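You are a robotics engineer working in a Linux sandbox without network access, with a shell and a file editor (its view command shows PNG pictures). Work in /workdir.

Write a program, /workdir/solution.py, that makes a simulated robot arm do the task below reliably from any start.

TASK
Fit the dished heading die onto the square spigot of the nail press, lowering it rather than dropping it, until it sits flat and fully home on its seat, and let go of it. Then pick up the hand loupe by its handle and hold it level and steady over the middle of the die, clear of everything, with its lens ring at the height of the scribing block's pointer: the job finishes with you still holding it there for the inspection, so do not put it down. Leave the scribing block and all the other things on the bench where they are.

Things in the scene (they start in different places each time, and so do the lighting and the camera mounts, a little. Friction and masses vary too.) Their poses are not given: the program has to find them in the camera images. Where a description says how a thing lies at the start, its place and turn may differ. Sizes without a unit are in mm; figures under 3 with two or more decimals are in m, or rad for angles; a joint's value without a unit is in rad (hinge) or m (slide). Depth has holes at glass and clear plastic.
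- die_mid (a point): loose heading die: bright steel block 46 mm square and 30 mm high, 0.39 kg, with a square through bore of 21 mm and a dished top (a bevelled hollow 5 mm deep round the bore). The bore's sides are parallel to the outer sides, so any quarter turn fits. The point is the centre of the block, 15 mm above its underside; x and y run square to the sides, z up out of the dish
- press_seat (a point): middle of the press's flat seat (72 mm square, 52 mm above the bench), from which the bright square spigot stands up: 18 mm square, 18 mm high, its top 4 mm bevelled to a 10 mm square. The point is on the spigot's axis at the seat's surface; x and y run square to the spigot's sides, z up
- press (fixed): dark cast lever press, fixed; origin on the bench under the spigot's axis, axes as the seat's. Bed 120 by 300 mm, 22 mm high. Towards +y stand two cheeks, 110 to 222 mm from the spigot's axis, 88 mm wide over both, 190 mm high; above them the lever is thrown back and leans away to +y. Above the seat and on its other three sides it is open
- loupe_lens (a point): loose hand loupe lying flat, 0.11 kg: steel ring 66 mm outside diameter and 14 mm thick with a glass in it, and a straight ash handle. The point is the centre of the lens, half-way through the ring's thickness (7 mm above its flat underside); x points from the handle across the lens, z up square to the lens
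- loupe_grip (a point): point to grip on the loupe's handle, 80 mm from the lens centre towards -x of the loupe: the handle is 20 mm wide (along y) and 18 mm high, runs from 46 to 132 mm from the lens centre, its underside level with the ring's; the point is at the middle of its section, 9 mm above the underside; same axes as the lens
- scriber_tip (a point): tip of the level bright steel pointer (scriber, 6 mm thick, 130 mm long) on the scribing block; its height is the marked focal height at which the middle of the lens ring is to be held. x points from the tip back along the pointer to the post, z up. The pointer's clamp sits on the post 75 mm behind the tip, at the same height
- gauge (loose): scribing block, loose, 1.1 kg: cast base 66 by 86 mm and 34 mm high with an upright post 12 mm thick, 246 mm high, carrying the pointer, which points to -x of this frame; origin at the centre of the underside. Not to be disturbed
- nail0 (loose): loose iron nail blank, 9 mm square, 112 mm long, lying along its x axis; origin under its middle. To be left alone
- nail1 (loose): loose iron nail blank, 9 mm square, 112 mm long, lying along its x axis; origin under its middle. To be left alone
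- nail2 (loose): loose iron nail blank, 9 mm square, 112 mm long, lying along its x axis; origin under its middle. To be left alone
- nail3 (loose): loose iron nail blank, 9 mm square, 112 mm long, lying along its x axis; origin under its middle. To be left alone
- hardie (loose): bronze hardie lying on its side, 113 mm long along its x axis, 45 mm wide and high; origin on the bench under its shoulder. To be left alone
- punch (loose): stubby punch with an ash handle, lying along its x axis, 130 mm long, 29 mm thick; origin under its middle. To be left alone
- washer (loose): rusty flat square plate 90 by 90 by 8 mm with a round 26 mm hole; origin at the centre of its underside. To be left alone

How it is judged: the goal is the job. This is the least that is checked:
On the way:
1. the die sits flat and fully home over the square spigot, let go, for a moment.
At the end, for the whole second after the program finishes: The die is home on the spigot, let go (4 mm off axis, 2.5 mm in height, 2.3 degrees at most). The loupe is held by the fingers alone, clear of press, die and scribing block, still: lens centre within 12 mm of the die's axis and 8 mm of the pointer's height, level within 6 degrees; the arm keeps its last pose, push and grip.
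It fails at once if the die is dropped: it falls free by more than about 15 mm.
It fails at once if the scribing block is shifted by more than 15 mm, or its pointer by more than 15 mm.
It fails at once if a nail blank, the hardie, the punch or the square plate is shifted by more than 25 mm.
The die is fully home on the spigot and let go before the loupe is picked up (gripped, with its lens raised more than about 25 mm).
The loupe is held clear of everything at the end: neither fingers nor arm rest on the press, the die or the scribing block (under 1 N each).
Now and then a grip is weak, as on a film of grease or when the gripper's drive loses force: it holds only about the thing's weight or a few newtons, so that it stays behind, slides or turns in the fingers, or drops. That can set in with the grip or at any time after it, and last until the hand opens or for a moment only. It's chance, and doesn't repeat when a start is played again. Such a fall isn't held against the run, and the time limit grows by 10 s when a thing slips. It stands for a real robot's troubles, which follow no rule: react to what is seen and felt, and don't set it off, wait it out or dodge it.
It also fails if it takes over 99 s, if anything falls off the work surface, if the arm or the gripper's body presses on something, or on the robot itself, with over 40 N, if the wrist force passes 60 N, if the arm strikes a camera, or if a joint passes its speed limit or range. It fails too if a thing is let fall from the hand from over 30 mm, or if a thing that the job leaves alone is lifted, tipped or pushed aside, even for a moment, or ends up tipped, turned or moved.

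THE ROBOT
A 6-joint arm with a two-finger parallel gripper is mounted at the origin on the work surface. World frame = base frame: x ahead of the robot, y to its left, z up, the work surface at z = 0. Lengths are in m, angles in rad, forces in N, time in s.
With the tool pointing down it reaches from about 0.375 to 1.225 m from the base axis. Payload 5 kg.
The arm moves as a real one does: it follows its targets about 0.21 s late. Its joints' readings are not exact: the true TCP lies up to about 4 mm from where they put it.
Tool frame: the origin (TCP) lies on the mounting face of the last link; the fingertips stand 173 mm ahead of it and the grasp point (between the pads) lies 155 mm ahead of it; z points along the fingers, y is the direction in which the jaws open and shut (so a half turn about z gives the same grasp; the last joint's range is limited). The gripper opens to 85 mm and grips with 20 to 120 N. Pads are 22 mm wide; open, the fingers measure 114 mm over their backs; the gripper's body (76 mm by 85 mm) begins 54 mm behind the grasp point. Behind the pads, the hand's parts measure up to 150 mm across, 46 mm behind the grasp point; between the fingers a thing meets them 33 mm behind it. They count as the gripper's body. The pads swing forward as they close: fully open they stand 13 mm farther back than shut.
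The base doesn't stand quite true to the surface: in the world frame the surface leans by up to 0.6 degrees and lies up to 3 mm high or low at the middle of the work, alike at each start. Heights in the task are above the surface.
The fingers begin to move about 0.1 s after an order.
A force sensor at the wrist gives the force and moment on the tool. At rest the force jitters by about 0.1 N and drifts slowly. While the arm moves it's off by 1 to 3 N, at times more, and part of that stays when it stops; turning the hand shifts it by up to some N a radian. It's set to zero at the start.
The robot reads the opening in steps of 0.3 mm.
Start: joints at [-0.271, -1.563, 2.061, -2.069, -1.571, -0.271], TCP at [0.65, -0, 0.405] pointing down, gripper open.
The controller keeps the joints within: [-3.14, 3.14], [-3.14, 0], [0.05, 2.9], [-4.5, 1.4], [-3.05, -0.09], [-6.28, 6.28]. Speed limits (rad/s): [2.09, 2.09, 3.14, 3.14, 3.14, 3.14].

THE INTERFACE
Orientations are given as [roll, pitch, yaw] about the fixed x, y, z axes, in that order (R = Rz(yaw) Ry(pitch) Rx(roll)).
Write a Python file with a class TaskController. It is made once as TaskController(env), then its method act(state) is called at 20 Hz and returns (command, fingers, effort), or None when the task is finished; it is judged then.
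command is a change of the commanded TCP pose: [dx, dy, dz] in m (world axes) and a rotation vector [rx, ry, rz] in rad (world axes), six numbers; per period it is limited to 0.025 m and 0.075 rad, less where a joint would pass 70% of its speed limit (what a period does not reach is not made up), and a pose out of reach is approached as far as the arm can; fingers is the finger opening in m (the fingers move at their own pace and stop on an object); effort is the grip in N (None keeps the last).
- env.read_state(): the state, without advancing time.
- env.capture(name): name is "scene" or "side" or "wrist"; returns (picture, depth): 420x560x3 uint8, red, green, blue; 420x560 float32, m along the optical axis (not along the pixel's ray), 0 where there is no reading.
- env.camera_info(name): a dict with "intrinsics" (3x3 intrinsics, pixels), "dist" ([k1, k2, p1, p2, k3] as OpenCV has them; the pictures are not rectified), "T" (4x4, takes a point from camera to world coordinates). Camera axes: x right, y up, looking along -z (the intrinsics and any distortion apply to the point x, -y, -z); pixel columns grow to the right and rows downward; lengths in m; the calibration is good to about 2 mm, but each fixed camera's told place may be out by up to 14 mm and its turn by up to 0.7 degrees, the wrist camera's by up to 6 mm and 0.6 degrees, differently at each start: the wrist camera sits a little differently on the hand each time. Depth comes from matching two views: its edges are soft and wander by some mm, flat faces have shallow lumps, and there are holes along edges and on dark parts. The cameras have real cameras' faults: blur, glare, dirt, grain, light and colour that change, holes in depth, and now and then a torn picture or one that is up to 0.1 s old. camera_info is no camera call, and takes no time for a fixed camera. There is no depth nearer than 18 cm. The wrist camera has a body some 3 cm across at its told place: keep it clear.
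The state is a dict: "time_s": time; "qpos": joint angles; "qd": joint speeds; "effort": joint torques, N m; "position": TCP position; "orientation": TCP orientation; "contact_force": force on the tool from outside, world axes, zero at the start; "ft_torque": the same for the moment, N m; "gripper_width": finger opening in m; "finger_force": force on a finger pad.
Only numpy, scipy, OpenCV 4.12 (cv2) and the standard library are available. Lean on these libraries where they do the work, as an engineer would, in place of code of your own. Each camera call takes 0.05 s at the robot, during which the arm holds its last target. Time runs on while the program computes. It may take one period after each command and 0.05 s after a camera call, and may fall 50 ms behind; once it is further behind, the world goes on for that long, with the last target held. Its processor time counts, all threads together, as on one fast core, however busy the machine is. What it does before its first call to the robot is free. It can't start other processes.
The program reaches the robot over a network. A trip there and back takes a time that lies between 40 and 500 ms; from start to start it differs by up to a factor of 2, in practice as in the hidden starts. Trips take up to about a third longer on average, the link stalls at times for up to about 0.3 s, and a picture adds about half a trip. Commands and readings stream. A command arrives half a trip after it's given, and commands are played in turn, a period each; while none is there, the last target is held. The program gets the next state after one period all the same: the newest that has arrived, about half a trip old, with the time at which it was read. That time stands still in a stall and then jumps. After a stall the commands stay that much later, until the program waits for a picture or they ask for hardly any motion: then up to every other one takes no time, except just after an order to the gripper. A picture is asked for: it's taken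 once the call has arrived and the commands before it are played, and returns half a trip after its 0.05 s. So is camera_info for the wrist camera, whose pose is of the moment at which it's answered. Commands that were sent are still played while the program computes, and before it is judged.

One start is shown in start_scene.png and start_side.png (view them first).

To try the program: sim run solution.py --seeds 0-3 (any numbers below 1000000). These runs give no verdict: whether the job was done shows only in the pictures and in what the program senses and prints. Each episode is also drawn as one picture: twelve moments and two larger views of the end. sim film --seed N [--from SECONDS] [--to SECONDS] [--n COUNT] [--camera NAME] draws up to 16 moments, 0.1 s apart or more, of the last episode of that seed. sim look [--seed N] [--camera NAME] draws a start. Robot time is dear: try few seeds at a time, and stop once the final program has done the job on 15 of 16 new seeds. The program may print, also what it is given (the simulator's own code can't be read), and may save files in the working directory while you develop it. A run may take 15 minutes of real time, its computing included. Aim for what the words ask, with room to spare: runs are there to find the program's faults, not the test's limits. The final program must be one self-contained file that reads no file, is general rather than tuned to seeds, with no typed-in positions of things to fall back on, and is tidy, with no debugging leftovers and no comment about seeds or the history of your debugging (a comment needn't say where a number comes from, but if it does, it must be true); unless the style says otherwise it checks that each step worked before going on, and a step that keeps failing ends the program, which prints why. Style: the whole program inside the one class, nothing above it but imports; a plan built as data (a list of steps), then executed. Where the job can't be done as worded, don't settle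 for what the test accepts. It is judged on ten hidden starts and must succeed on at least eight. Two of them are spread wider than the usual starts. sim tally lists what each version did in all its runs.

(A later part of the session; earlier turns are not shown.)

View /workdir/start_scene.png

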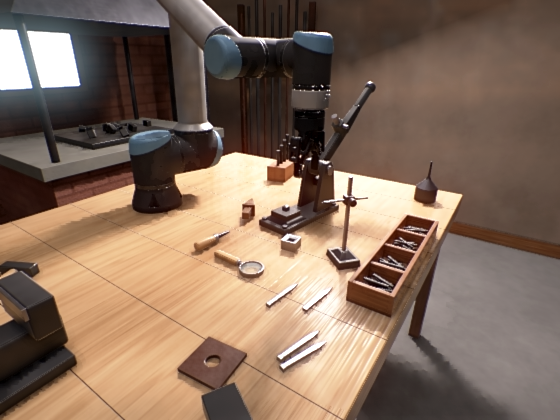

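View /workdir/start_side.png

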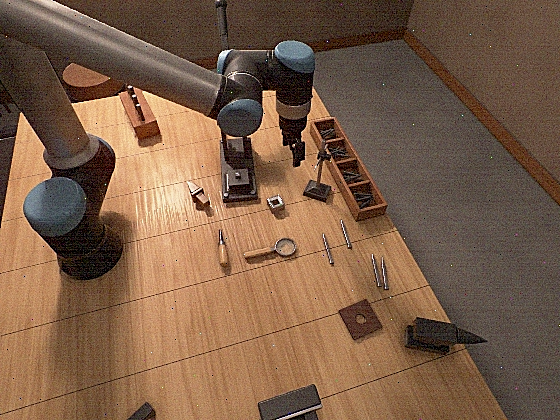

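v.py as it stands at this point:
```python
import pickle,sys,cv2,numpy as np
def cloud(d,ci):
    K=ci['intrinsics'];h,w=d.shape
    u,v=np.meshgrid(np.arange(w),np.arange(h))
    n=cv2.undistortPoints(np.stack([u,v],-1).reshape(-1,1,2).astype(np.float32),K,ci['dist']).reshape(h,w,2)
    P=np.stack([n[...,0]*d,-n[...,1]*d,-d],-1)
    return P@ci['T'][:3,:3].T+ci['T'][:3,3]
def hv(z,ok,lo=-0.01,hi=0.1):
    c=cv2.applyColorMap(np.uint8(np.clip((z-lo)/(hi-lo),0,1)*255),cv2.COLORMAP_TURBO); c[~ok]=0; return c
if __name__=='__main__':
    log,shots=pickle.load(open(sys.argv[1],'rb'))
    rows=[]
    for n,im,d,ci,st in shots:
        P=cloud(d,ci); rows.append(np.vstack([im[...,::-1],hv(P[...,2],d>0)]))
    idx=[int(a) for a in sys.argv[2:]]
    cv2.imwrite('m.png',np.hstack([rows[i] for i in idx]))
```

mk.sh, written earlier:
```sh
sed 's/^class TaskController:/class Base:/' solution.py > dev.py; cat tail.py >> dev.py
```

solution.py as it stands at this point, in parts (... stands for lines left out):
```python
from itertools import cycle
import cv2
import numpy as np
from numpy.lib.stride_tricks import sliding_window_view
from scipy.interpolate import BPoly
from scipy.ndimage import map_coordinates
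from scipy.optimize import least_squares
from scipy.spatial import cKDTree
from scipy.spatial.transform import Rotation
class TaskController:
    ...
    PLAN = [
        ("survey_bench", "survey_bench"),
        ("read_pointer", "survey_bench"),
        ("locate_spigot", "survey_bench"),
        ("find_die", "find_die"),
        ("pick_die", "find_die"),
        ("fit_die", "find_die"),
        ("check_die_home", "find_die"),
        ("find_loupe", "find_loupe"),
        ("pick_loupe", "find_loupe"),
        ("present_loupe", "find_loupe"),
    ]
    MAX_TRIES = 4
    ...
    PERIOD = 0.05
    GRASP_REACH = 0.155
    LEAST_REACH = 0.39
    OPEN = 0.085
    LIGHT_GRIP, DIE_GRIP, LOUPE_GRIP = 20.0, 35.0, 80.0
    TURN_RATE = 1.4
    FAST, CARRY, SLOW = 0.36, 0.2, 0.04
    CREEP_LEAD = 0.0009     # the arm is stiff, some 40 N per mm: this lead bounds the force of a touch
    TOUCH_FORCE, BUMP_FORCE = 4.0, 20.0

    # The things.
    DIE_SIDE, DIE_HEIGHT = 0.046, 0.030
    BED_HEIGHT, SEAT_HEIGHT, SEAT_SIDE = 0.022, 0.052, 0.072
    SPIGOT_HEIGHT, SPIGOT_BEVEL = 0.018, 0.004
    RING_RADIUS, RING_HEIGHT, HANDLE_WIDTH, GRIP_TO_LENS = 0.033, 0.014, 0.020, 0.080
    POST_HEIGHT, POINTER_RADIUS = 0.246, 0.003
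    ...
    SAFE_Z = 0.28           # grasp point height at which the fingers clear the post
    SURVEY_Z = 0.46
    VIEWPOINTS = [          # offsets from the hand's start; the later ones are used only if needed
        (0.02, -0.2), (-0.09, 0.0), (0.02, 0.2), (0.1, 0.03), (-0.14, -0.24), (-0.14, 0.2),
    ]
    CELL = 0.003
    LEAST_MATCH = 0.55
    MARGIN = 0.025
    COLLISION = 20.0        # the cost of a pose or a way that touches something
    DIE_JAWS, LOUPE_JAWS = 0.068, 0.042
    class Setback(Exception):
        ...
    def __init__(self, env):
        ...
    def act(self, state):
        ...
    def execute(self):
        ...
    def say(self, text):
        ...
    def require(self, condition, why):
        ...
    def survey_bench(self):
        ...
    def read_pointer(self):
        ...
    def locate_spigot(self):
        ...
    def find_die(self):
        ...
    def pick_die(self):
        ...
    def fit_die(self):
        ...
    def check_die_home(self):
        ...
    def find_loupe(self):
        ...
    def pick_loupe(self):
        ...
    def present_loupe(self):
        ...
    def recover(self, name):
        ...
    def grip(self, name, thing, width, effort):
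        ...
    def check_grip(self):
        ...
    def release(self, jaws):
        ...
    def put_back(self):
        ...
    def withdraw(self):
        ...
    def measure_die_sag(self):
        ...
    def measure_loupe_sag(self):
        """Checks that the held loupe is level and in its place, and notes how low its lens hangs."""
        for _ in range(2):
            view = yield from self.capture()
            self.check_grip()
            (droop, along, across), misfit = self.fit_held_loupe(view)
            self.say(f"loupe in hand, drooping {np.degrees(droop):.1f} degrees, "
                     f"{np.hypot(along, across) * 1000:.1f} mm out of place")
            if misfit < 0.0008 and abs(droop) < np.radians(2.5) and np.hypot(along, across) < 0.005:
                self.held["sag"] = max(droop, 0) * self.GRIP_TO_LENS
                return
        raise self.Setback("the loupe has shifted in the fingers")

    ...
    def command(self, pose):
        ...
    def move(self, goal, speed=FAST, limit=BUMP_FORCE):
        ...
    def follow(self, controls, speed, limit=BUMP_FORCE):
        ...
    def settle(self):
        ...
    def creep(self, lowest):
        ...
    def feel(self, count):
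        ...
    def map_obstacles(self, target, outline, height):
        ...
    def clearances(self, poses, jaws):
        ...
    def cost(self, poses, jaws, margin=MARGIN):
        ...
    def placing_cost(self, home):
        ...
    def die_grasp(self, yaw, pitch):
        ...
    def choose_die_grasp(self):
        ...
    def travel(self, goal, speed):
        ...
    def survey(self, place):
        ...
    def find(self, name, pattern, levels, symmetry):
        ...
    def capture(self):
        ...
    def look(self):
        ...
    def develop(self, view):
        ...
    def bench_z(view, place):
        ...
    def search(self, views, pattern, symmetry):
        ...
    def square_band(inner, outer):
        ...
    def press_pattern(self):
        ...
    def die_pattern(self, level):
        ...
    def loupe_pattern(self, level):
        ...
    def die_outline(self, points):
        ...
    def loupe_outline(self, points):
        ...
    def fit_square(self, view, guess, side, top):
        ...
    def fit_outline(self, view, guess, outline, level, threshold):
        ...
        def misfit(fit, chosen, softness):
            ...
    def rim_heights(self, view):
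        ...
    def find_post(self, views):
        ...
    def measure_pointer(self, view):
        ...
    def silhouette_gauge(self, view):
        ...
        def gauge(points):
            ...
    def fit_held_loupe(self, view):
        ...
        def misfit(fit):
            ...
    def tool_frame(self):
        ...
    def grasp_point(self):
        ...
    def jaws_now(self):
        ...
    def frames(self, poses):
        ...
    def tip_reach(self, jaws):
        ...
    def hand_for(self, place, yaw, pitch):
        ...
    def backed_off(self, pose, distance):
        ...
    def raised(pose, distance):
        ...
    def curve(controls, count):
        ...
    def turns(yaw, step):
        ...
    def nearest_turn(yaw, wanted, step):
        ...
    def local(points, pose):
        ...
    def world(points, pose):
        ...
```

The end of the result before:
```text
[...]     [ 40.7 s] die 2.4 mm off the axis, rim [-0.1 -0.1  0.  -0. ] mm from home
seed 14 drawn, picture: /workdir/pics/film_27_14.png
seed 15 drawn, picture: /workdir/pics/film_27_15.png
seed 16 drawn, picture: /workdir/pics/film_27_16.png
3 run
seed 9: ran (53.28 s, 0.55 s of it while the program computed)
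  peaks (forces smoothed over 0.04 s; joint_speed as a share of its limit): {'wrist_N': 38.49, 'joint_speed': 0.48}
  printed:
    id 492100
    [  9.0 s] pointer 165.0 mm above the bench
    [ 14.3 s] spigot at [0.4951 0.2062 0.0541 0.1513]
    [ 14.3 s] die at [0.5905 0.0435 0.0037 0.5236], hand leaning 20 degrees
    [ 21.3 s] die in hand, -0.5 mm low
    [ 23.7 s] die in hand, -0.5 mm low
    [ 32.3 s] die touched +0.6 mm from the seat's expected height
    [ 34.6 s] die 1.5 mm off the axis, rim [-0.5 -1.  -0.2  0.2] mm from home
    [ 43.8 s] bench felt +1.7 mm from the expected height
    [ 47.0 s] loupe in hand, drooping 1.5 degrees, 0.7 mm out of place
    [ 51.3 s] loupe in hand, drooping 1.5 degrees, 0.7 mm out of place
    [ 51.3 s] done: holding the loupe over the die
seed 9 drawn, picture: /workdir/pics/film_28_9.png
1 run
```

```bash
cd /workdir; cat > pk.py <<'E'
import pickle,sys,numpy as np
np.set_printoptions(precision=2,suppress=True,linewidth=200)
D=pickle.load(open(f'/workdir/data/r{sys.argv[1]}.pkl','rb')); L=D['log']
F=np.array([np.linalg.norm(l[0]['contact_force']) for l in L]); k=F.argmax()
for st,p,j,e,h in L[k-12:k+5]: print(round(st['time_s'],2),p[2].round(4),st['position'][2].round(4),st['contact_force'].round(1),round(st['gripper_width'],4),round(st['finger_force'],1),j)
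E
python3 pk.py 492100
cat > ver.py <<'E'
# overlay: where lens ring should be (over the die, at pointer height) on both fixed cameras, aligned on the die's depth
import pickle,sys,numpy as np,cv2
from v import cloud
from solution import TaskController as T
rows=[]
for i in sys.argv[1:]:
    D=pickle.load(open(f'/workdir/data/r{i}.pkl','rb')); s=D['shots'][-2]; ci=s['ci']
    P,G,h=D['press'],D['gauge'],D['pointer_height']
    def pr(X):
        q=(np.c_[X,np.ones(len(X))]@np.linalg.inv(ci['T']).T)[:,:3]*[1,-1,-1]
        return cv2.projectPoints(q,np.zeros(3),np.zeros(3),ci['intrinsics'],ci['dist'])[0][:,0]
    a=np.linspace(0,6.283,24)
    sq=np.array([[1,1],[1,-1],[-1,-1],[-1,1]])*.023
    parts=[np.c_[P[0]+.033*np.cos(a),P[1]+.033*np.sin(a),a*0+P[2]-.052+h],T.world(np.c_[sq,[.03]*4],D['die']),T.world(np.array([[-.075,0,h],[.055,0,h]]),G),T.world(np.array([[0,0,.246],[0,0,.245]]),G)]
    U=[pr(x) for x in parts]; c=np.vstack(U); x0,y0=((c.min(0)+c.max(0))/2-[70,55]).astype(int); Z=6
    im=cv2.resize(s['im'][y0:y0+110,x0:x0+140,::-1],None,fx=Z,fy=Z,interpolation=cv2.INTER_CUBIC).copy()
    for u in U:
        for p in u: cv2.circle(im,tuple(((p-[x0,y0]+.5)*Z).astype(int)),2,(0,255,0),-1)
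    rows.append(im)
cv2.imwrite('m.png',np.vstack([np.hstack(rows[k:k+2]) for k in range(0,len(rows),2)]))
E
python3 ver.py 492100 537313 619742 527707
```

View /workdir/m.png

```text
31.58 0.0809 0.2275 [-5.1  0.7 -5.3] 0.0454 36.4 0.0
31.62 0.0808 0.2274 [-5.  1. -5.] 0.0454 36.4 0.0
31.68 0.0806 0.2272 [-5.   0.8 -5. ] 0.0454 36.4 0.0
31.73 0.0805 0.2271 [-5.1  1.  -5. ] 0.0454 36.4 0.0
31.78 0.0803 0.2269 [-4.9  0.7 -5.4] 0.0454 36.4 0.0
31.82 0.0802 0.2268 [-4.9  0.8 -5.3] 0.0454 36.4 0.0
31.88 0.08 0.2266 [-4.9  0.8 -5. ] 0.0454 36.4 0.0
31.93 0.0812 0.2266 [-8.8 -0.1  0.8] 0.0454 37.1 0.0
31.98 0.0812 0.2265 [-15.2  -1.7   9.7] 0.0454 38.4 0.0
32.03 0.0812 0.2264 [-19.8  -2.8  16. ] 0.0454 39.3 0.0
32.08 0.0812 0.2264 [-24.2  -4.1  22.5] 0.0454 40.2 0.0
32.12 0.0812 0.2263 [-28.   -5.   27.9] 0.0454 40.9 0.0
32.18 0.0812 0.2263 [-29.   -5.   29.1] 0.0454 41.2 0.0
32.23 0.0812 0.2264 [-21.7  -3.7  18.8] 0.0454 39.7 0.0
32.27 0.0812 0.2264 [-16.6  -2.7  11.7] 0.0454 38.7 0.0
32.33 0.0812 0.2265 [-12.7  -1.2   5.5] 0.0454 37.8 0.068
32.38 0.0812 0.2265 [-10.4  -0.6   2.8] 0.0454 37.4 0.068
```

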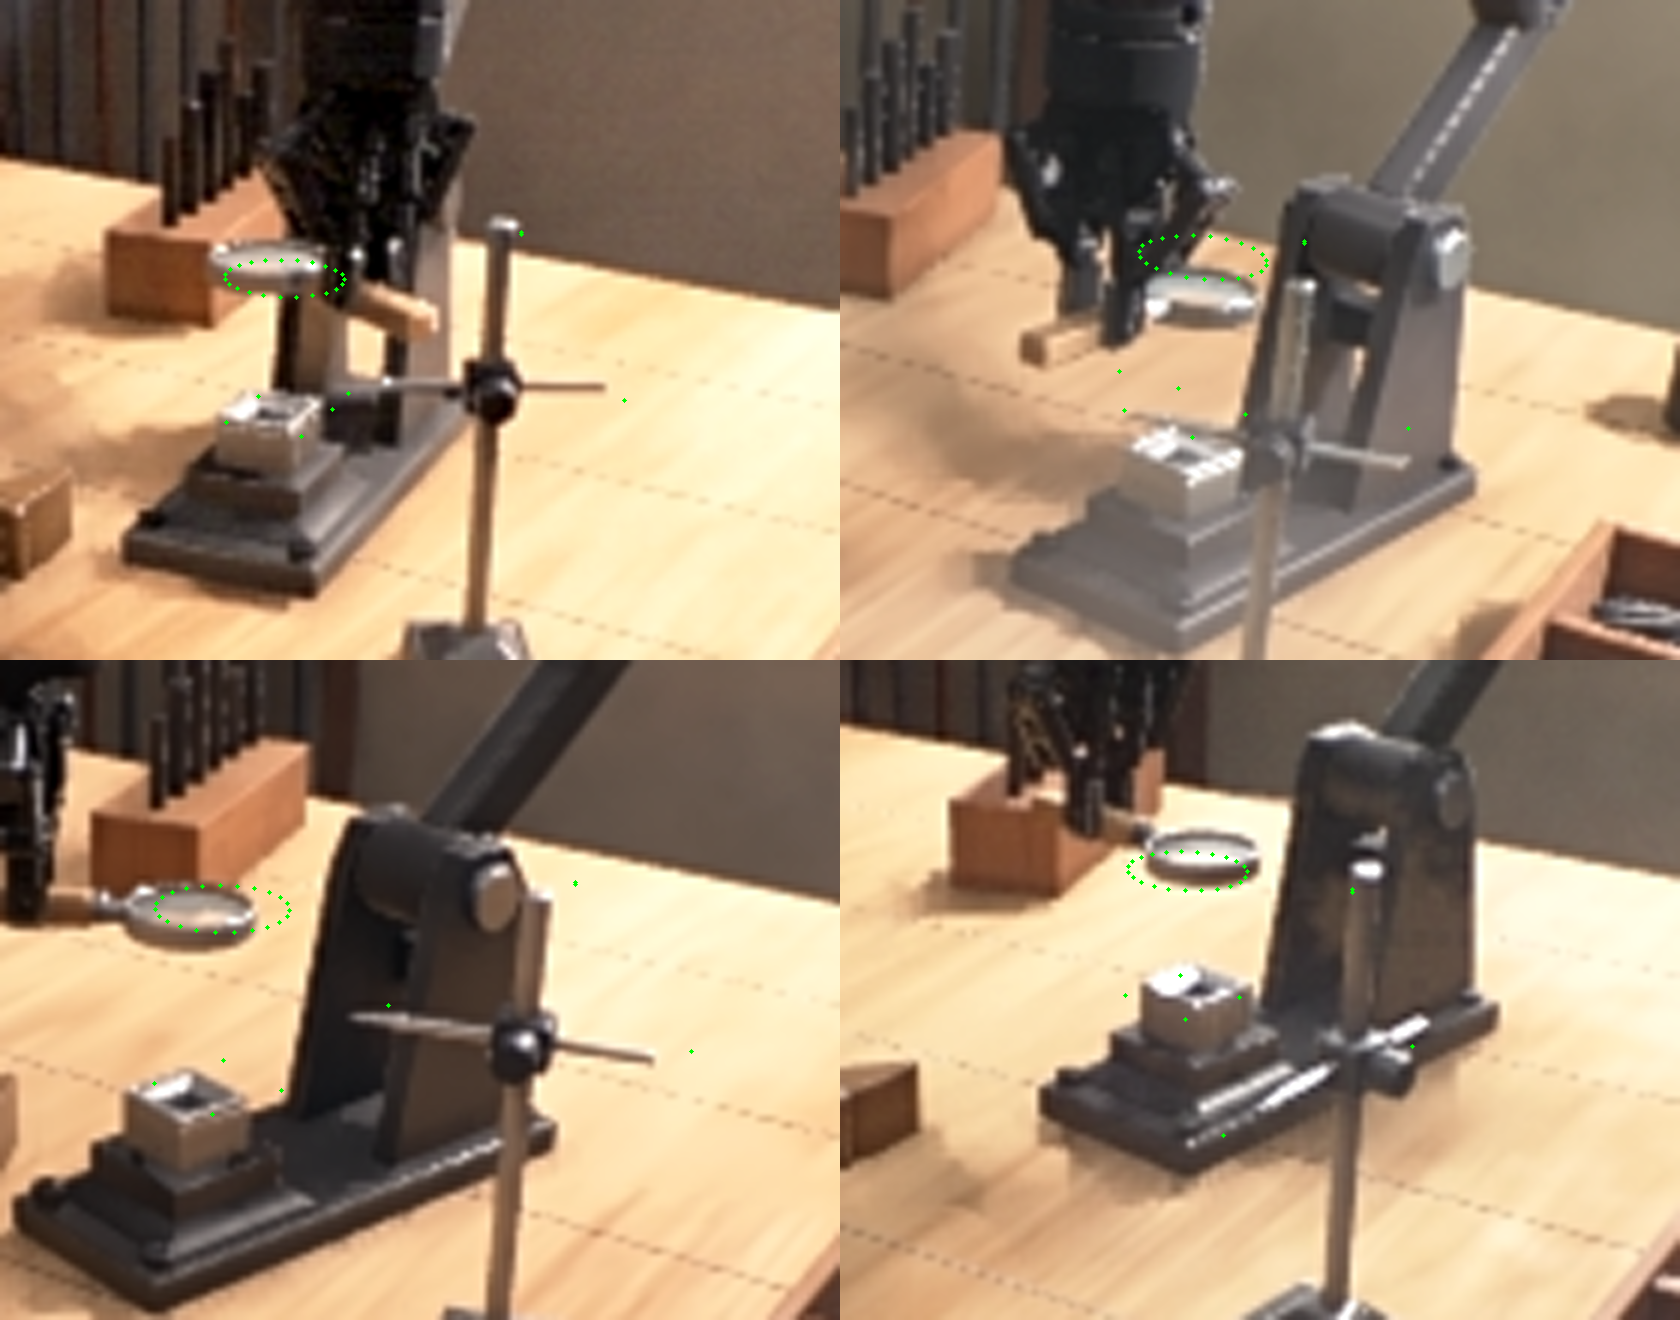

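```bash
cd /workdir; python3 - <<'E'
exec(open('ed.py').read())
rep("CREEP_LEAD = 0.0009     # the arm is stiff, some 40 N per mm:","CREEP_LEAD = 0.00075    # the arm is stiff, some 50 N per mm:")
rep("max(droop, 0) * self.GRIP_TO_LENS","max(droop - np.radians(0.7), 0) * self.GRIP_TO_LENS")
save()
E
sh mk.sh; sim run dev.py --seeds 17-24 | grep -v -E "spigot at|pointer|drawn"
```

```text
seed 17: ran (62.96 s, 0.48 s of it while the program computed)
  peaks (forces smoothed over 0.04 s; joint_speed as a share of its limit): {'wrist_N': 16.7, 'joint_speed': 0.44}
  printed:
    id 413842
    [ 16.0 s] die at [ 0.4645 -0.0735  0.0041  0.1745], hand leaning 0 degrees
    [ 23.4 s] die in hand, 0.5 mm low
    [ 26.2 s] die in hand, 0.5 mm low
    [ 38.3 s] die touched +0.5 mm from the seat's expected height
    [ 40.8 s] die 1.2 mm off the axis, rim [ 0.  -0.1  0.1  0.3] mm from home
    [ 53.5 s] bench felt -1.1 mm from the expected height
    [ 56.9 s] loupe in hand, drooping -0.5 degrees, 0.6 mm out of place
    [ 60.8 s] loupe in hand, drooping -0.6 degrees, 0.5 mm out of place
    [ 60.8 s] done: holding the loupe over the die
seed 18: ran (57.53 s, 0.53 s of it while the program computed)
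  peaks (forces smoothed over 0.04 s; joint_speed as a share of its limit): {'wrist_N': 16.19, 'joint_speed': 0.44}
  printed:
    id 493999
    [ 15.1 s] die at [ 0.5305 -0.1035  0.0051  1.3963], hand leaning 0 degrees
    [ 22.3 s] die in hand, 1.0 mm low
    [ 25.4 s] die in hand, 1.0 mm low
    [ 35.3 s] die touched +0.3 mm from the seat's expected height
    [ 37.5 s] die 1.3 mm off the axis, rim [-0.  -0.2 -0.   0.4] mm from home
    [ 48.8 s] bench felt -1.3 mm from the expected height
    [ 51.9 s] loupe in hand, drooping -1.0 degrees, 0.3 mm out of place
    [ 55.6 s] loupe in hand, drooping -0.9 degrees, 0.2 mm out of place
    [ 55.6 s] done: holding the loupe over the die
seed 19: ran (57.65 s, 0.52 s of it while the program computed)
  peaks (forces smoothed over 0.04 s; joint_speed as a share of its limit): {'wrist_N': 14.97, 'joint_speed': 0.44}
  printed:
    id 568169
    [ 15.4 s] die at [ 0.5095 -0.0465  0.0013  1.0472], hand leaning 0 degrees
    [ 22.5 s] die in hand, -0.5 mm low
    [ 25.4 s] die in hand, -0.5 mm low
    [ 36.5 s] die touched +0.5 mm from the seat's expected height
    [ 38.8 s] die 0.6 mm off the axis, rim [-0.1 -0.1 -0.   0.3] mm from home
    [ 48.2 s] bench felt +2.2 mm from the expected height
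    [ 51.3 s] loupe in hand, drooping 0.9 degrees, 0.4 mm out of place
    [ 55.7 s] loupe in hand, drooping 0.8 degrees, 0.4 mm out of place
    [ 55.7 s] done: holding the loupe over the die
seed 20: ran (57.73 s, 0.59 s of it while the program computed)
  peaks (forces smoothed over 0.04 s; joint_speed as a share of its limit): {'wrist_N': 16.55, 'joint_speed': 0.44}
  printed:
    id 836447
    [ 15.5 s] die at [ 0.4795 -0.1035  0.0026  1.2217], hand leaning 0 degrees
    [ 22.6 s] die in hand, 0.0 mm low
    [ 25.0 s] die in hand, 0.0 mm low
    [ 36.4 s] die touched +0.4 mm from the seat's expected height
    [ 38.9 s] die 1.4 mm off the axis, rim [ 0.  -0.   0.2  0.3] mm from home
    [ 48.5 s] bench felt +2.0 mm from the expected height
    [ 51.9 s] loupe in hand, drooping 1.7 degrees, 0.5 mm out of place
    [ 55.6 s] loupe in hand, drooping 1.9 degrees, 0.4 mm out of place
    [ 55.6 s] done: holding the loupe over the die
seed 21: ran (51.8 s, 0.61 s of it while the program computed)
  peaks (forces smoothed over 0.04 s; joint_speed as a share of its limit): {'wrist_N': 17.71, 'joint_speed': 0.44}
  printed:
    id 200076
    [ 14.1 s] die at [ 0.5635 -0.0675  0.0032  0.3491], hand leaning 0 degrees
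    [ 21.0 s] die in hand, -0.5 mm low
    [ 23.0 s] die in hand, -0.5 mm low
    [ 32.6 s] die touched +0.8 mm from the seat's expected height
    [ 34.8 s] die 1.1 mm off the axis, rim [-0.1 -0.2 -0.1  0.1] mm from home
    [ 44.4 s] bench felt +0.7 mm from the expected height
    [ 47.4 s] loupe in hand, drooping -0.1 degrees, 0.4 mm out of place
    [ 49.9 s] loupe in hand, drooping -0.1 degrees, 0.4 mm out of place
    [ 49.9 s] done: holding the loupe over the die
seed 22: ran (55.5 s, 0.58 s of it while the program computed)
  peaks (forces smoothed over 0.04 s; joint_speed as a share of its limit): {'wrist_N': 18.06, 'joint_speed': 0.44}
  printed:
    id 902984
    [ 14.8 s] die at [6.115e-01 8.850e-02 3.000e-04 1.745e-01], hand leaning 0 degrees
    [ 22.1 s] die in hand, -1.5 mm low
    [ 24.5 s] die in hand, -1.5 mm low
    [ 33.5 s] die touched +1.3 mm from the seat's expected height
    [ 35.8 s] die 1.2 mm off the axis, rim [ 0.1  0.1 -0.1  0.3] mm from home
    [ 46.5 s] bench felt +1.2 mm from the expected height
    [ 49.6 s] loupe in hand, drooping 0.5 degrees, 0.2 mm out of place
    [ 53.6 s] loupe in hand, drooping 0.5 degrees, 0.3 mm out of place
    [ 53.6 s] done: holding the loupe over the die
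seed 23: ran (72.61 s, 0.64 s of it while the program computed)
  peaks (forces smoothed over 0.04 s; joint_speed as a share of its limit): {'wrist_N': 13.11, 'joint_speed': 0.44}
  printed:
    id 584495
    [ 15.5 s] die at [ 0.6085 -0.1155  0.0062  1.3963], hand leaning 0 degrees
    [ 22.9 s] die in hand, 0.5 mm low
    [ 26.1 s] die in hand, 0.5 mm low
    [ 36.6 s] die touched +0.2 mm from the seat's expected height
    [ 39.0 s] die 1.4 mm off the axis, rim [-0.   0.   0.   0.1] mm from home
    [ 49.5 s] bench felt +0.2 mm from the expected height
    [ 51.1 s] pick_loupe failed: the grip has gone weak
    [ 66.8 s] loupe in hand, drooping 1.0 degrees, 0.5 mm out of place
    [ 70.6 s] loupe in hand, drooping 0.9 degrees, 0.5 mm out of place
    [ 70.6 s] done: holding the loupe over the die
seed 24: ran (52.07 s, 0.56 s of it while the program computed)
  peaks (forces smoothed over 0.04 s; joint_speed as a share of its limit): {'wrist_N': 13.87, 'joint_speed': 0.44}
  printed:
    id 647202
    [ 14.2 s] die at [ 5.7850e-01 -1.2750e-01 -2.0000e-04  1.3963e+00], hand leaning 0 degrees
    [ 21.0 s] die in hand, 3.5 mm low
    [ 21.7 s] die in hand, 3.5 mm low
    [ 24.1 s] die in hand, 3.5 mm low
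    [ 34.1 s] die touched +4.1 mm from the seat's expected height
    [ 36.3 s] die 1.1 mm off the axis, rim [-0.1  0.  -0.2  0.2] mm from home
    [ 44.0 s] bench felt +3.9 mm from the expected height
    [ 47.1 s] loupe in hand, drooping 1.9 degrees, 0.7 mm out of place
    [ 50.2 s] loupe in hand, drooping 1.9 degrees, 0.5 mm out of place
    [ 50.2 s] done: holding the loupe over the die
8 run
```

```bash
cd /workdir; sed -i 's/np.radians(2.5) and/np.radians(3) and/' solution.py; cat > injtail.py <<'E'
    def follow(s,controls,speed,limit=Base.BUMP_FORCE):
        g=super().follow(controls,speed,limit)
        go=s.held and s.held['name']==WHO and len(controls)==4 and not getattr(s,'did',0)
        frac=np.random.default_rng().uniform(0.1,0.97); n=0
        for c in g:
            if go and np.linalg.norm(s.pose[:2]-controls[0][:2])>frac*np.linalg.norm(controls[-1][:2]-controls[0][:2]):
                if not n: print('drop at',round(frac,2),s.state['time_s'])
                n+=1; s.did=1
                if n<4: c=(c[0],s.held['width']+0.002,c[2])
            yield c
    def find_loupe(s):
        if WHO=='die': s.stop=True; yield s.command(s.pose)
        yield from super().find_loupe()
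    def act(s,st):
        if getattr(s,'stop',0): s.dump(); return None
        s.log.append((st,s.pose.copy(),s.jaws,s.effort,0)); o=Base.act(s,st)
        if o is None: s.dump()
        return o
E
cat > mki.sh <<'E'
sh mk.sh; for w in die loupe; do cat dev.py injtail.py | sed "s/WHO/'$w'/" > inj_$w.py; done
E
sh mki.sh; sim run inj_die.py --seeds 25-28 | grep -v -E "spigot at|pointer"; sim run inj_loupe.py --seeds 29-32 | grep -v -E "spigot at|pointer|die "
```

```text
seed 25: ran (54.22 s, 0.33 s of it while the program computed)
  peaks (forces smoothed over 0.04 s; joint_speed as a share of its limit): {'wrist_N': 11.02, 'joint_speed': 0.44}
  printed:
    id 560105
    [ 16.3 s] die at [ 0.5755 -0.2085  0.0032  1.3963], hand leaning 0 degrees
    [ 24.0 s] die in hand, 0.5 mm low
    drop at 0.48 25.1833
    [ 25.8 s] fit_die failed: the die is not in the fingers (32.3 mm apart)
    [ 25.8 s] while putting the die back: the die is not in the fingers (32.3 mm apart)
    [ 28.5 s] die at [ 0.5515 -0.0375  0.0026  1.3963], hand leaning 0 degrees
    [ 35.6 s] die in hand, 0.5 mm low
    [ 38.2 s] die in hand, 0.5 mm low
    [ 50.1 s] die touched +0.6 mm from the seat's expected height
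    [ 52.6 s] die 1.4 mm off the axis, rim [-0.3 -0.1  0.2 -0. ] mm from home
seed 26: ran (52.59 s, 0.63 s of it while the program computed)
  peaks (forces smoothed over 0.04 s; joint_speed as a share of its limit): {'wrist_N': 9.4, 'joint_speed': 0.44}
  printed:
    id 740552
    [ 15.6 s] die at [ 0.5845 -0.0645  0.0032  1.0472], hand leaning 0 degrees
    [ 23.1 s] die in hand, 0.0 mm low
    drop at 0.9 24.8083
    [ 26.1 s] fit_die failed: the die is not in the fingers (0.0 mm apart)
    [ 26.1 s] while putting the die back: the die is not in the fingers (0.0 mm apart)
    [ 28.7 s] die at [0.5185 0.0915 0.0018 1.3963], hand leaning 0 degrees
    [ 35.4 s] die in hand, -1.0 mm low
    [ 37.6 s] die in hand, -1.0 mm low
    [ 48.7 s] die touched +0.4 mm from the seat's expected height
    [ 51.1 s] die 0.8 mm off the axis, rim [0.6 0.3 0.5 0.7] mm from home
seed 27: ran (52.18 s, 0.44 s of it while the program computed)
  peaks (forces smoothed over 0.04 s; joint_speed as a share of its limit): {'wrist_N': 11.07, 'joint_speed': 0.51}
  printed:
    id 318138
    [ 15.5 s] die at [ 5.5450e-01  5.5500e-02 -8.0000e-04  1.3963e+00], hand leaning 20 degrees
    [ 23.4 s] die in hand, 4.0 mm low
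    [ 24.1 s] die in hand, 4.0 mm low
    drop at 0.35 24.65
    [ 25.2 s] fit_die failed: the die is not in the fingers (34.6 mm apart)
    [ 25.2 s] while putting the die back: the die is not in the fingers (34.6 mm apart)
    [ 27.7 s] die at [ 0.5485 -0.0015 -0.0019  0.3491], hand leaning 0 degrees
    [ 34.8 s] die in hand, -0.5 mm low
    [ 37.2 s] die in hand, -0.5 mm low
    [ 48.2 s] die touched -0.3 mm from the seat's expected height
    [ 50.6 s] die 0.8 mm off the axis, rim [0.6 0.6 0.8 0.7] mm from home
seed 28: ran (53.09 s, 0.43 s of it while the program computed)
  peaks (forces smoothed over 0.04 s; joint_speed as a share of its limit): {'wrist_N': 10.61, 'joint_speed': 0.44}
  printed:
    id 693276
    [ 15.9 s] die at [ 5.965e-01 -4.500e-03 -6.000e-04  6.981e-01], hand leaning 10 degrees
    [ 23.6 s] die in hand, 1.0 mm low
    drop at 0.38 24.4583
    [ 25.0 s] fit_die failed: the die is not in the fingers (39.6 mm apart)
    [ 25.0 s] while putting the die back: the die is not in the fingers (39.6 mm apart)
    [ 27.6 s] die at [ 6.265e-01  1.065e-01 -5.000e-04  8.727e-01], hand leaning 0 degrees
    [ 35.6 s] die in hand, -2.0 mm low
    [ 38.2 s] die in hand, -2.0 mm low
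    [ 48.9 s] die touched +0.7 mm from the seat's expected height
    [ 51.5 s] die 0.2 mm off the axis, rim [ 0.1 -0.   0.2  0.4] mm from home
seed 25 drawn, picture: /workdir/pics/film_40_25.png
seed 26 drawn, picture: /workdir/pics/film_40_26.png
seed 27 drawn, picture: /workdir/pics/film_40_27.png
seed 28 drawn, picture: /workdir/pics/film_40_28.png
4 run
seed 29: ran (64.38 s, 0.61 s of it while the program computed)
  peaks (forces smoothed over 0.04 s; joint_speed as a share of its limit): {'wrist_N': 14.34, 'joint_speed': 0.44}
  printed:
    id 639397
    [ 46.3 s] bench felt +1.0 mm from the expected height
    [ 49.4 s] loupe in hand, drooping 1.8 degrees, 1.1 mm out of place
    drop at 0.26 50.3917
    [ 50.9 s] present_loupe failed: the loupe is not in the fingers (10.1 mm apart)
    [ 50.9 s] while putting the loupe back: the loupe is not in the fingers (10.1 mm apart)
    [ 59.4 s] loupe in hand, drooping 2.1 degrees, 0.9 mm out of place
    [ 63.0 s] loupe in hand, drooping 2.0 degrees, 0.8 mm out of place
    [ 63.0 s] done: holding the loupe over the die
seed 30: ran (66.17 s, 0.87 s of it while the program computed)
  peaks (forces smoothed over 0.04 s; joint_speed as a share of its limit): {'wrist_N': 20.34, 'joint_speed': 0.44}
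  printed:
    id 647291
    [ 50.7 s] bench felt +1.3 mm from the expected height
    [ 54.0 s] loupe in hand, drooping -0.0 degrees, 0.5 mm out of place
    drop at 0.77 56.1167
    [ 56.7 s] present_loupe failed: the loupe is not in the fingers (13.8 mm apart)
    [ 56.7 s] while putting the loupe back: the loupe is not in the fingers (13.8 mm apart)
    [ 60.5 s] pick_loupe failed: no room for the hand at the loupe
    [ 62.0 s] pick_loupe failed: no room for the hand at the loupe
    [ 63.2 s] pick_loupe failed: no room for the hand at the loupe
    [ 64.3 s] pick_loupe failed: no room for the hand at the loupe
    [ 64.7 s] giving up: pick_loupe keeps failing: no room for the hand at the loupe
seed 31: ran (70.82 s, 0.53 s of it while the program computed)
  peaks (forces smoothed over 0.04 s; joint_speed as a share of its limit): {'wrist_N': 15.81, 'joint_speed': 0.44}
  printed:
    id 77022
    [ 52.1 s] bench felt +1.8 mm from the expected height
    [ 55.4 s] loupe in hand, drooping 0.5 degrees, 1.1 mm out of place
    drop at 0.62 57.5333
    [ 58.1 s] present_loupe failed: the loupe is not in the fingers (10.1 mm apart)
    [ 58.1 s] while putting the loupe back: the loupe is not in the fingers (10.1 mm apart)
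    [ 66.9 s] loupe in hand, drooping 1.2 degrees, 0.5 mm out of place
    [ 69.4 s] loupe in hand, drooping 1.1 degrees, 0.5 mm out of place
    [ 69.4 s] done: holding the loupe over the die
seed 32: ran (91.68 s, 0.78 s of it while the program computed)
  peaks (forces smoothed over 0.04 s; joint_speed as a share of its limit): {'wrist_N': 16.17, 'joint_speed': 0.44}
  printed:
    id 308821
    [ 64.9 s] bench felt +1.1 mm from the expected height
    [ 68.2 s] pick_loupe failed: the loupe is not in the fingers (0.0 mm apart)
    [ 68.2 s] while putting the loupe back: the loupe is not in the fingers (0.0 mm apart)
    [ 76.8 s] loupe in hand, drooping 0.8 degrees, 0.3 mm out of place
    drop at 0.41 77.9083
    [ 78.5 s] present_loupe failed: the loupe is not in the fingers (10.1 mm apart)
    [ 78.5 s] while putting the loupe back: the loupe is not in the fingers (10.1 mm apart)
    [ 87.3 s] loupe in hand, drooping 0.8 degrees, 0.6 mm out of place
    [ 90.3 s] loupe in hand, drooping 0.8 degrees, 0.6 mm out of place
    [ 90.3 s] done: holding the loupe over the die
seed 29 drawn, picture: /workdir/pics/film_44_29.png
seed 30 drawn, picture: /workdir/pics/film_44_30.png
seed 31 drawn, picture: /workdir/pics/film_44_31.png
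seed 32 drawn, picture: /workdir/pics/film_44_32.png
4 run
```

View /workdir/pics/film_44_30.png

View /workdir/pics/film_44_32.png

```bash
cd /workdir; python3 - <<'E'
import pickle,numpy as np
np.set_printoptions(precision=3,suppress=True,linewidth=200)
D=pickle.load(open('/workdir/data/r308821.pkl','rb'))
for s in D['shots']: print(round(s['st']['time_s'],1),s['pose'],bool(s['held']))
D=pickle.load(open('/workdir/data/r647291.pkl','rb')); print(D['press'],D['loupe'],D['gauge'])
E
python3 pk.py 318138 | head -0; sim film --seed 27 --from 24.4 --to 28 --n 8 --camera side
```

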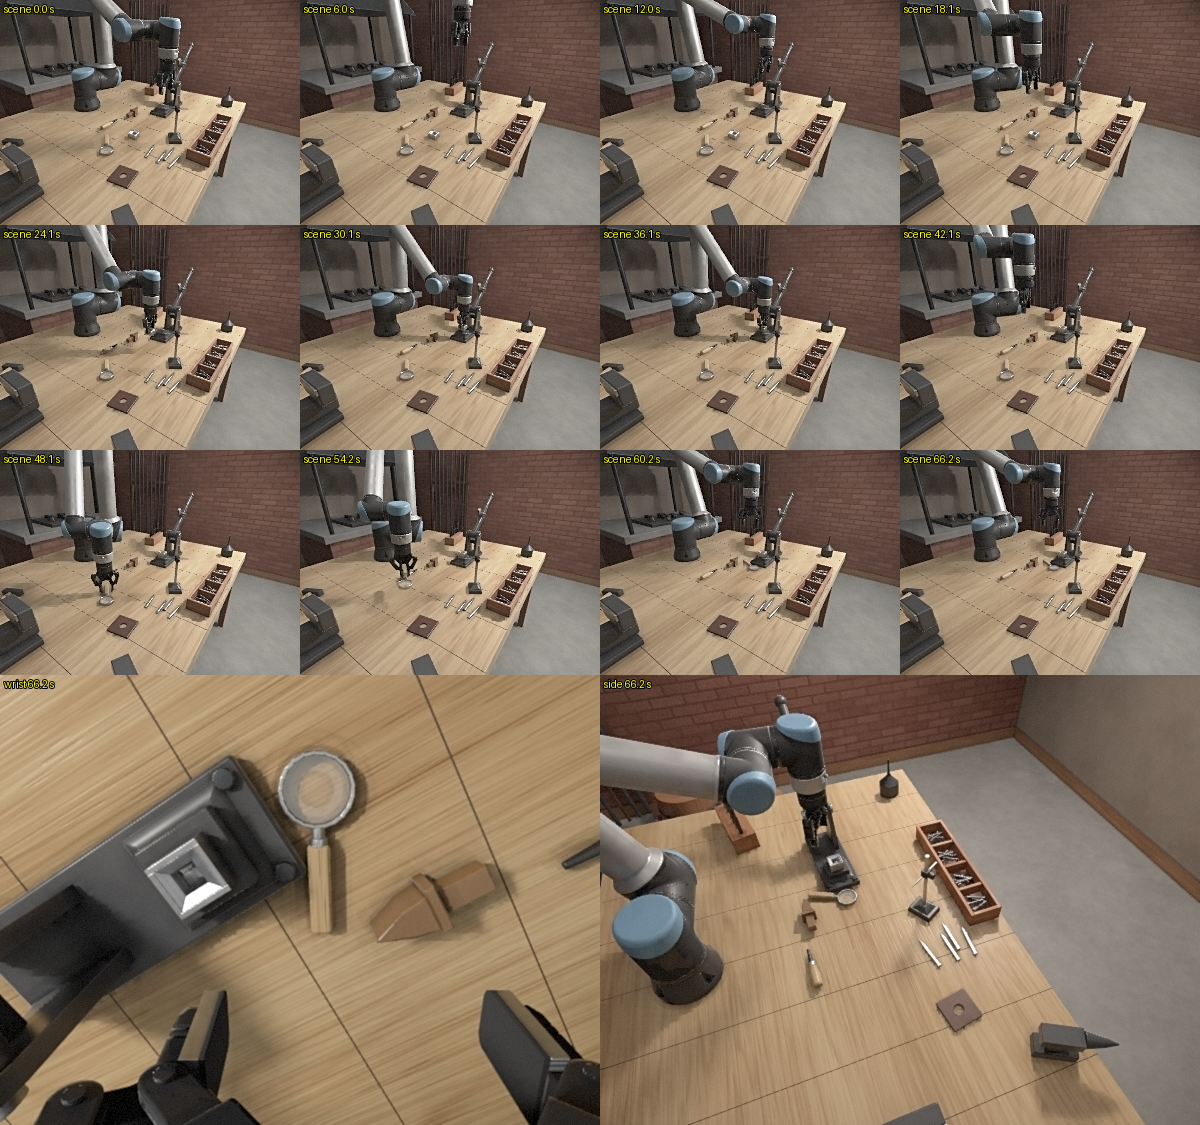

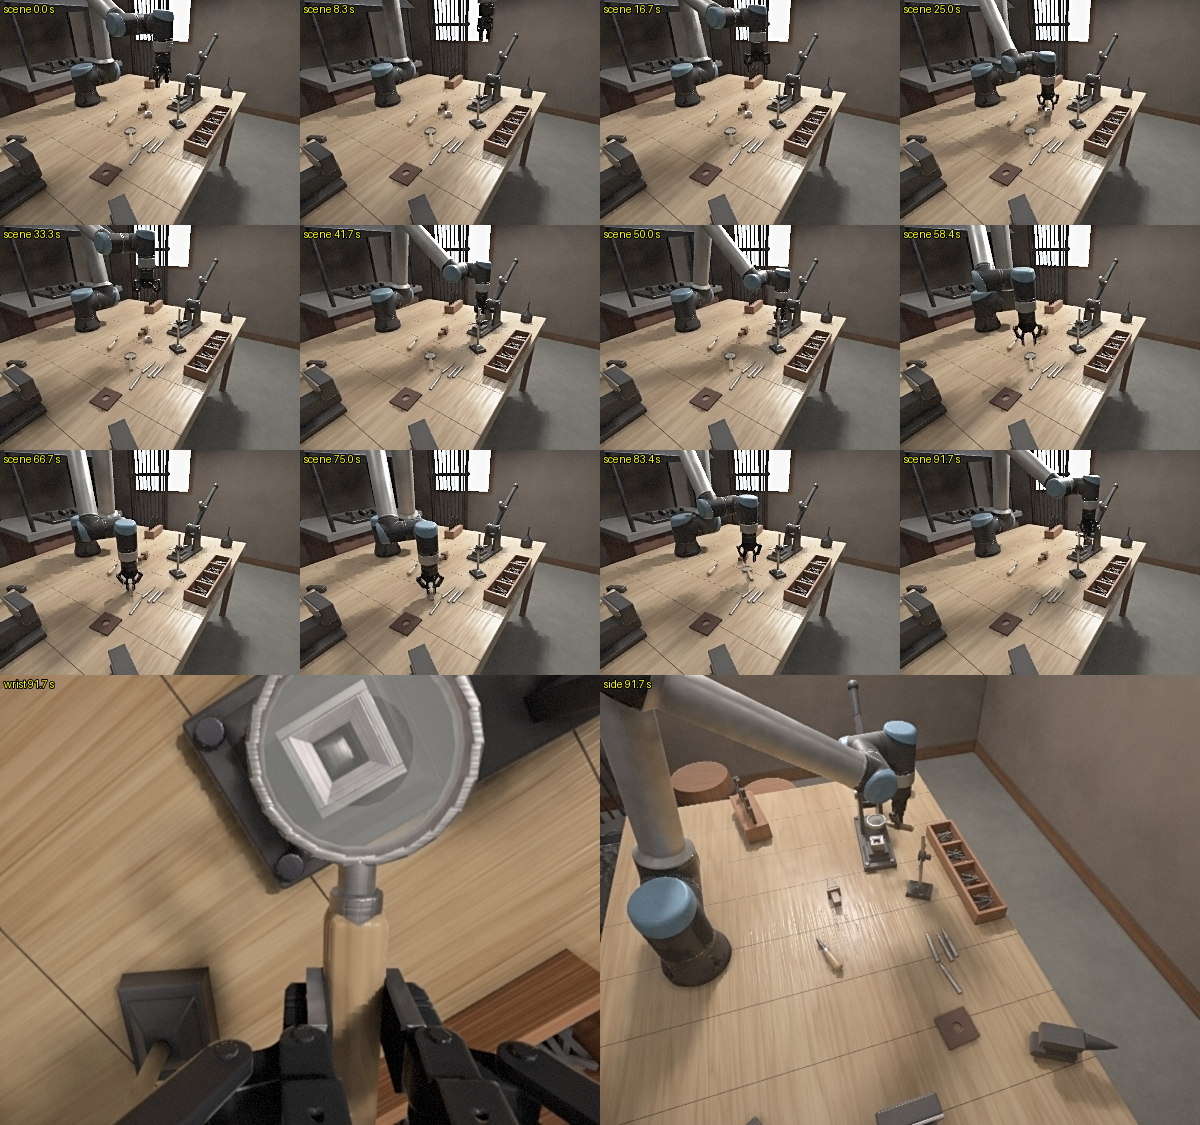

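```text
2.9 [ 0.67 -0.2   0.46  0.    0.  ] False
5.3 [ 0.56 -0.    0.46  0.    0.  ] False
7.7 [0.67 0.2  0.46 0.   0.  ] False
9.7 [0.684 0.048 0.33  0.    0.   ] False
11.7 [0.633 0.271 0.28  0.    0.   ] False
15.3 [0.633 0.271 0.28  3.142 0.   ] False
17.7 [0.519 0.055 0.277 2.094 0.   ] False
22.6 [0.521 0.053 0.129 2.194 0.   ] True
23.4 [0.521 0.053 0.129 2.194 0.   ] True
32.0 [0.521 0.053 0.28  2.194 0.   ] False
33.4 [0.522 0.052 0.277 2.094 0.   ] False
38.4 [0.521 0.054 0.129 2.186 0.   ] True
41.2 [0.628 0.269 0.129 3.01  0.   ] True
54.5 [0.628 0.269 0.28  3.01  0.   ] False
57.4 [ 0.566 -0.178  0.28   2.269  0.   ] False
68.2 [ 0.592 -0.204  0.113  2.278  0.   ] True
70.7 [ 0.592 -0.204  0.28   2.278  0.   ] False
71.8 [ 0.596 -0.205  0.28   2.269  0.   ] False
76.8 [ 0.615 -0.227  0.114  2.285  0.   ] True
80.8 [0.605 0.05  0.28  2.247 0.   ] False
82.3 [ 0.575 -0.019  0.28   2.443  0.   ] False
87.3 [ 0.598 -0.043  0.113  2.371  0.   ] True
90.3 [0.691 0.22  0.184 2.486 0.   ] True
[0.505 0.235 0.05  0.035] [ 0.508  0.12  -0.001  5.812] [ 0.73  -0.018  0.001  0.524]
picture: /workdir/pics/part_4_27.png
Exception ignored on flushing sys.stdout:
BrokenPipeError: [Errno 32] Broken pipe
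```

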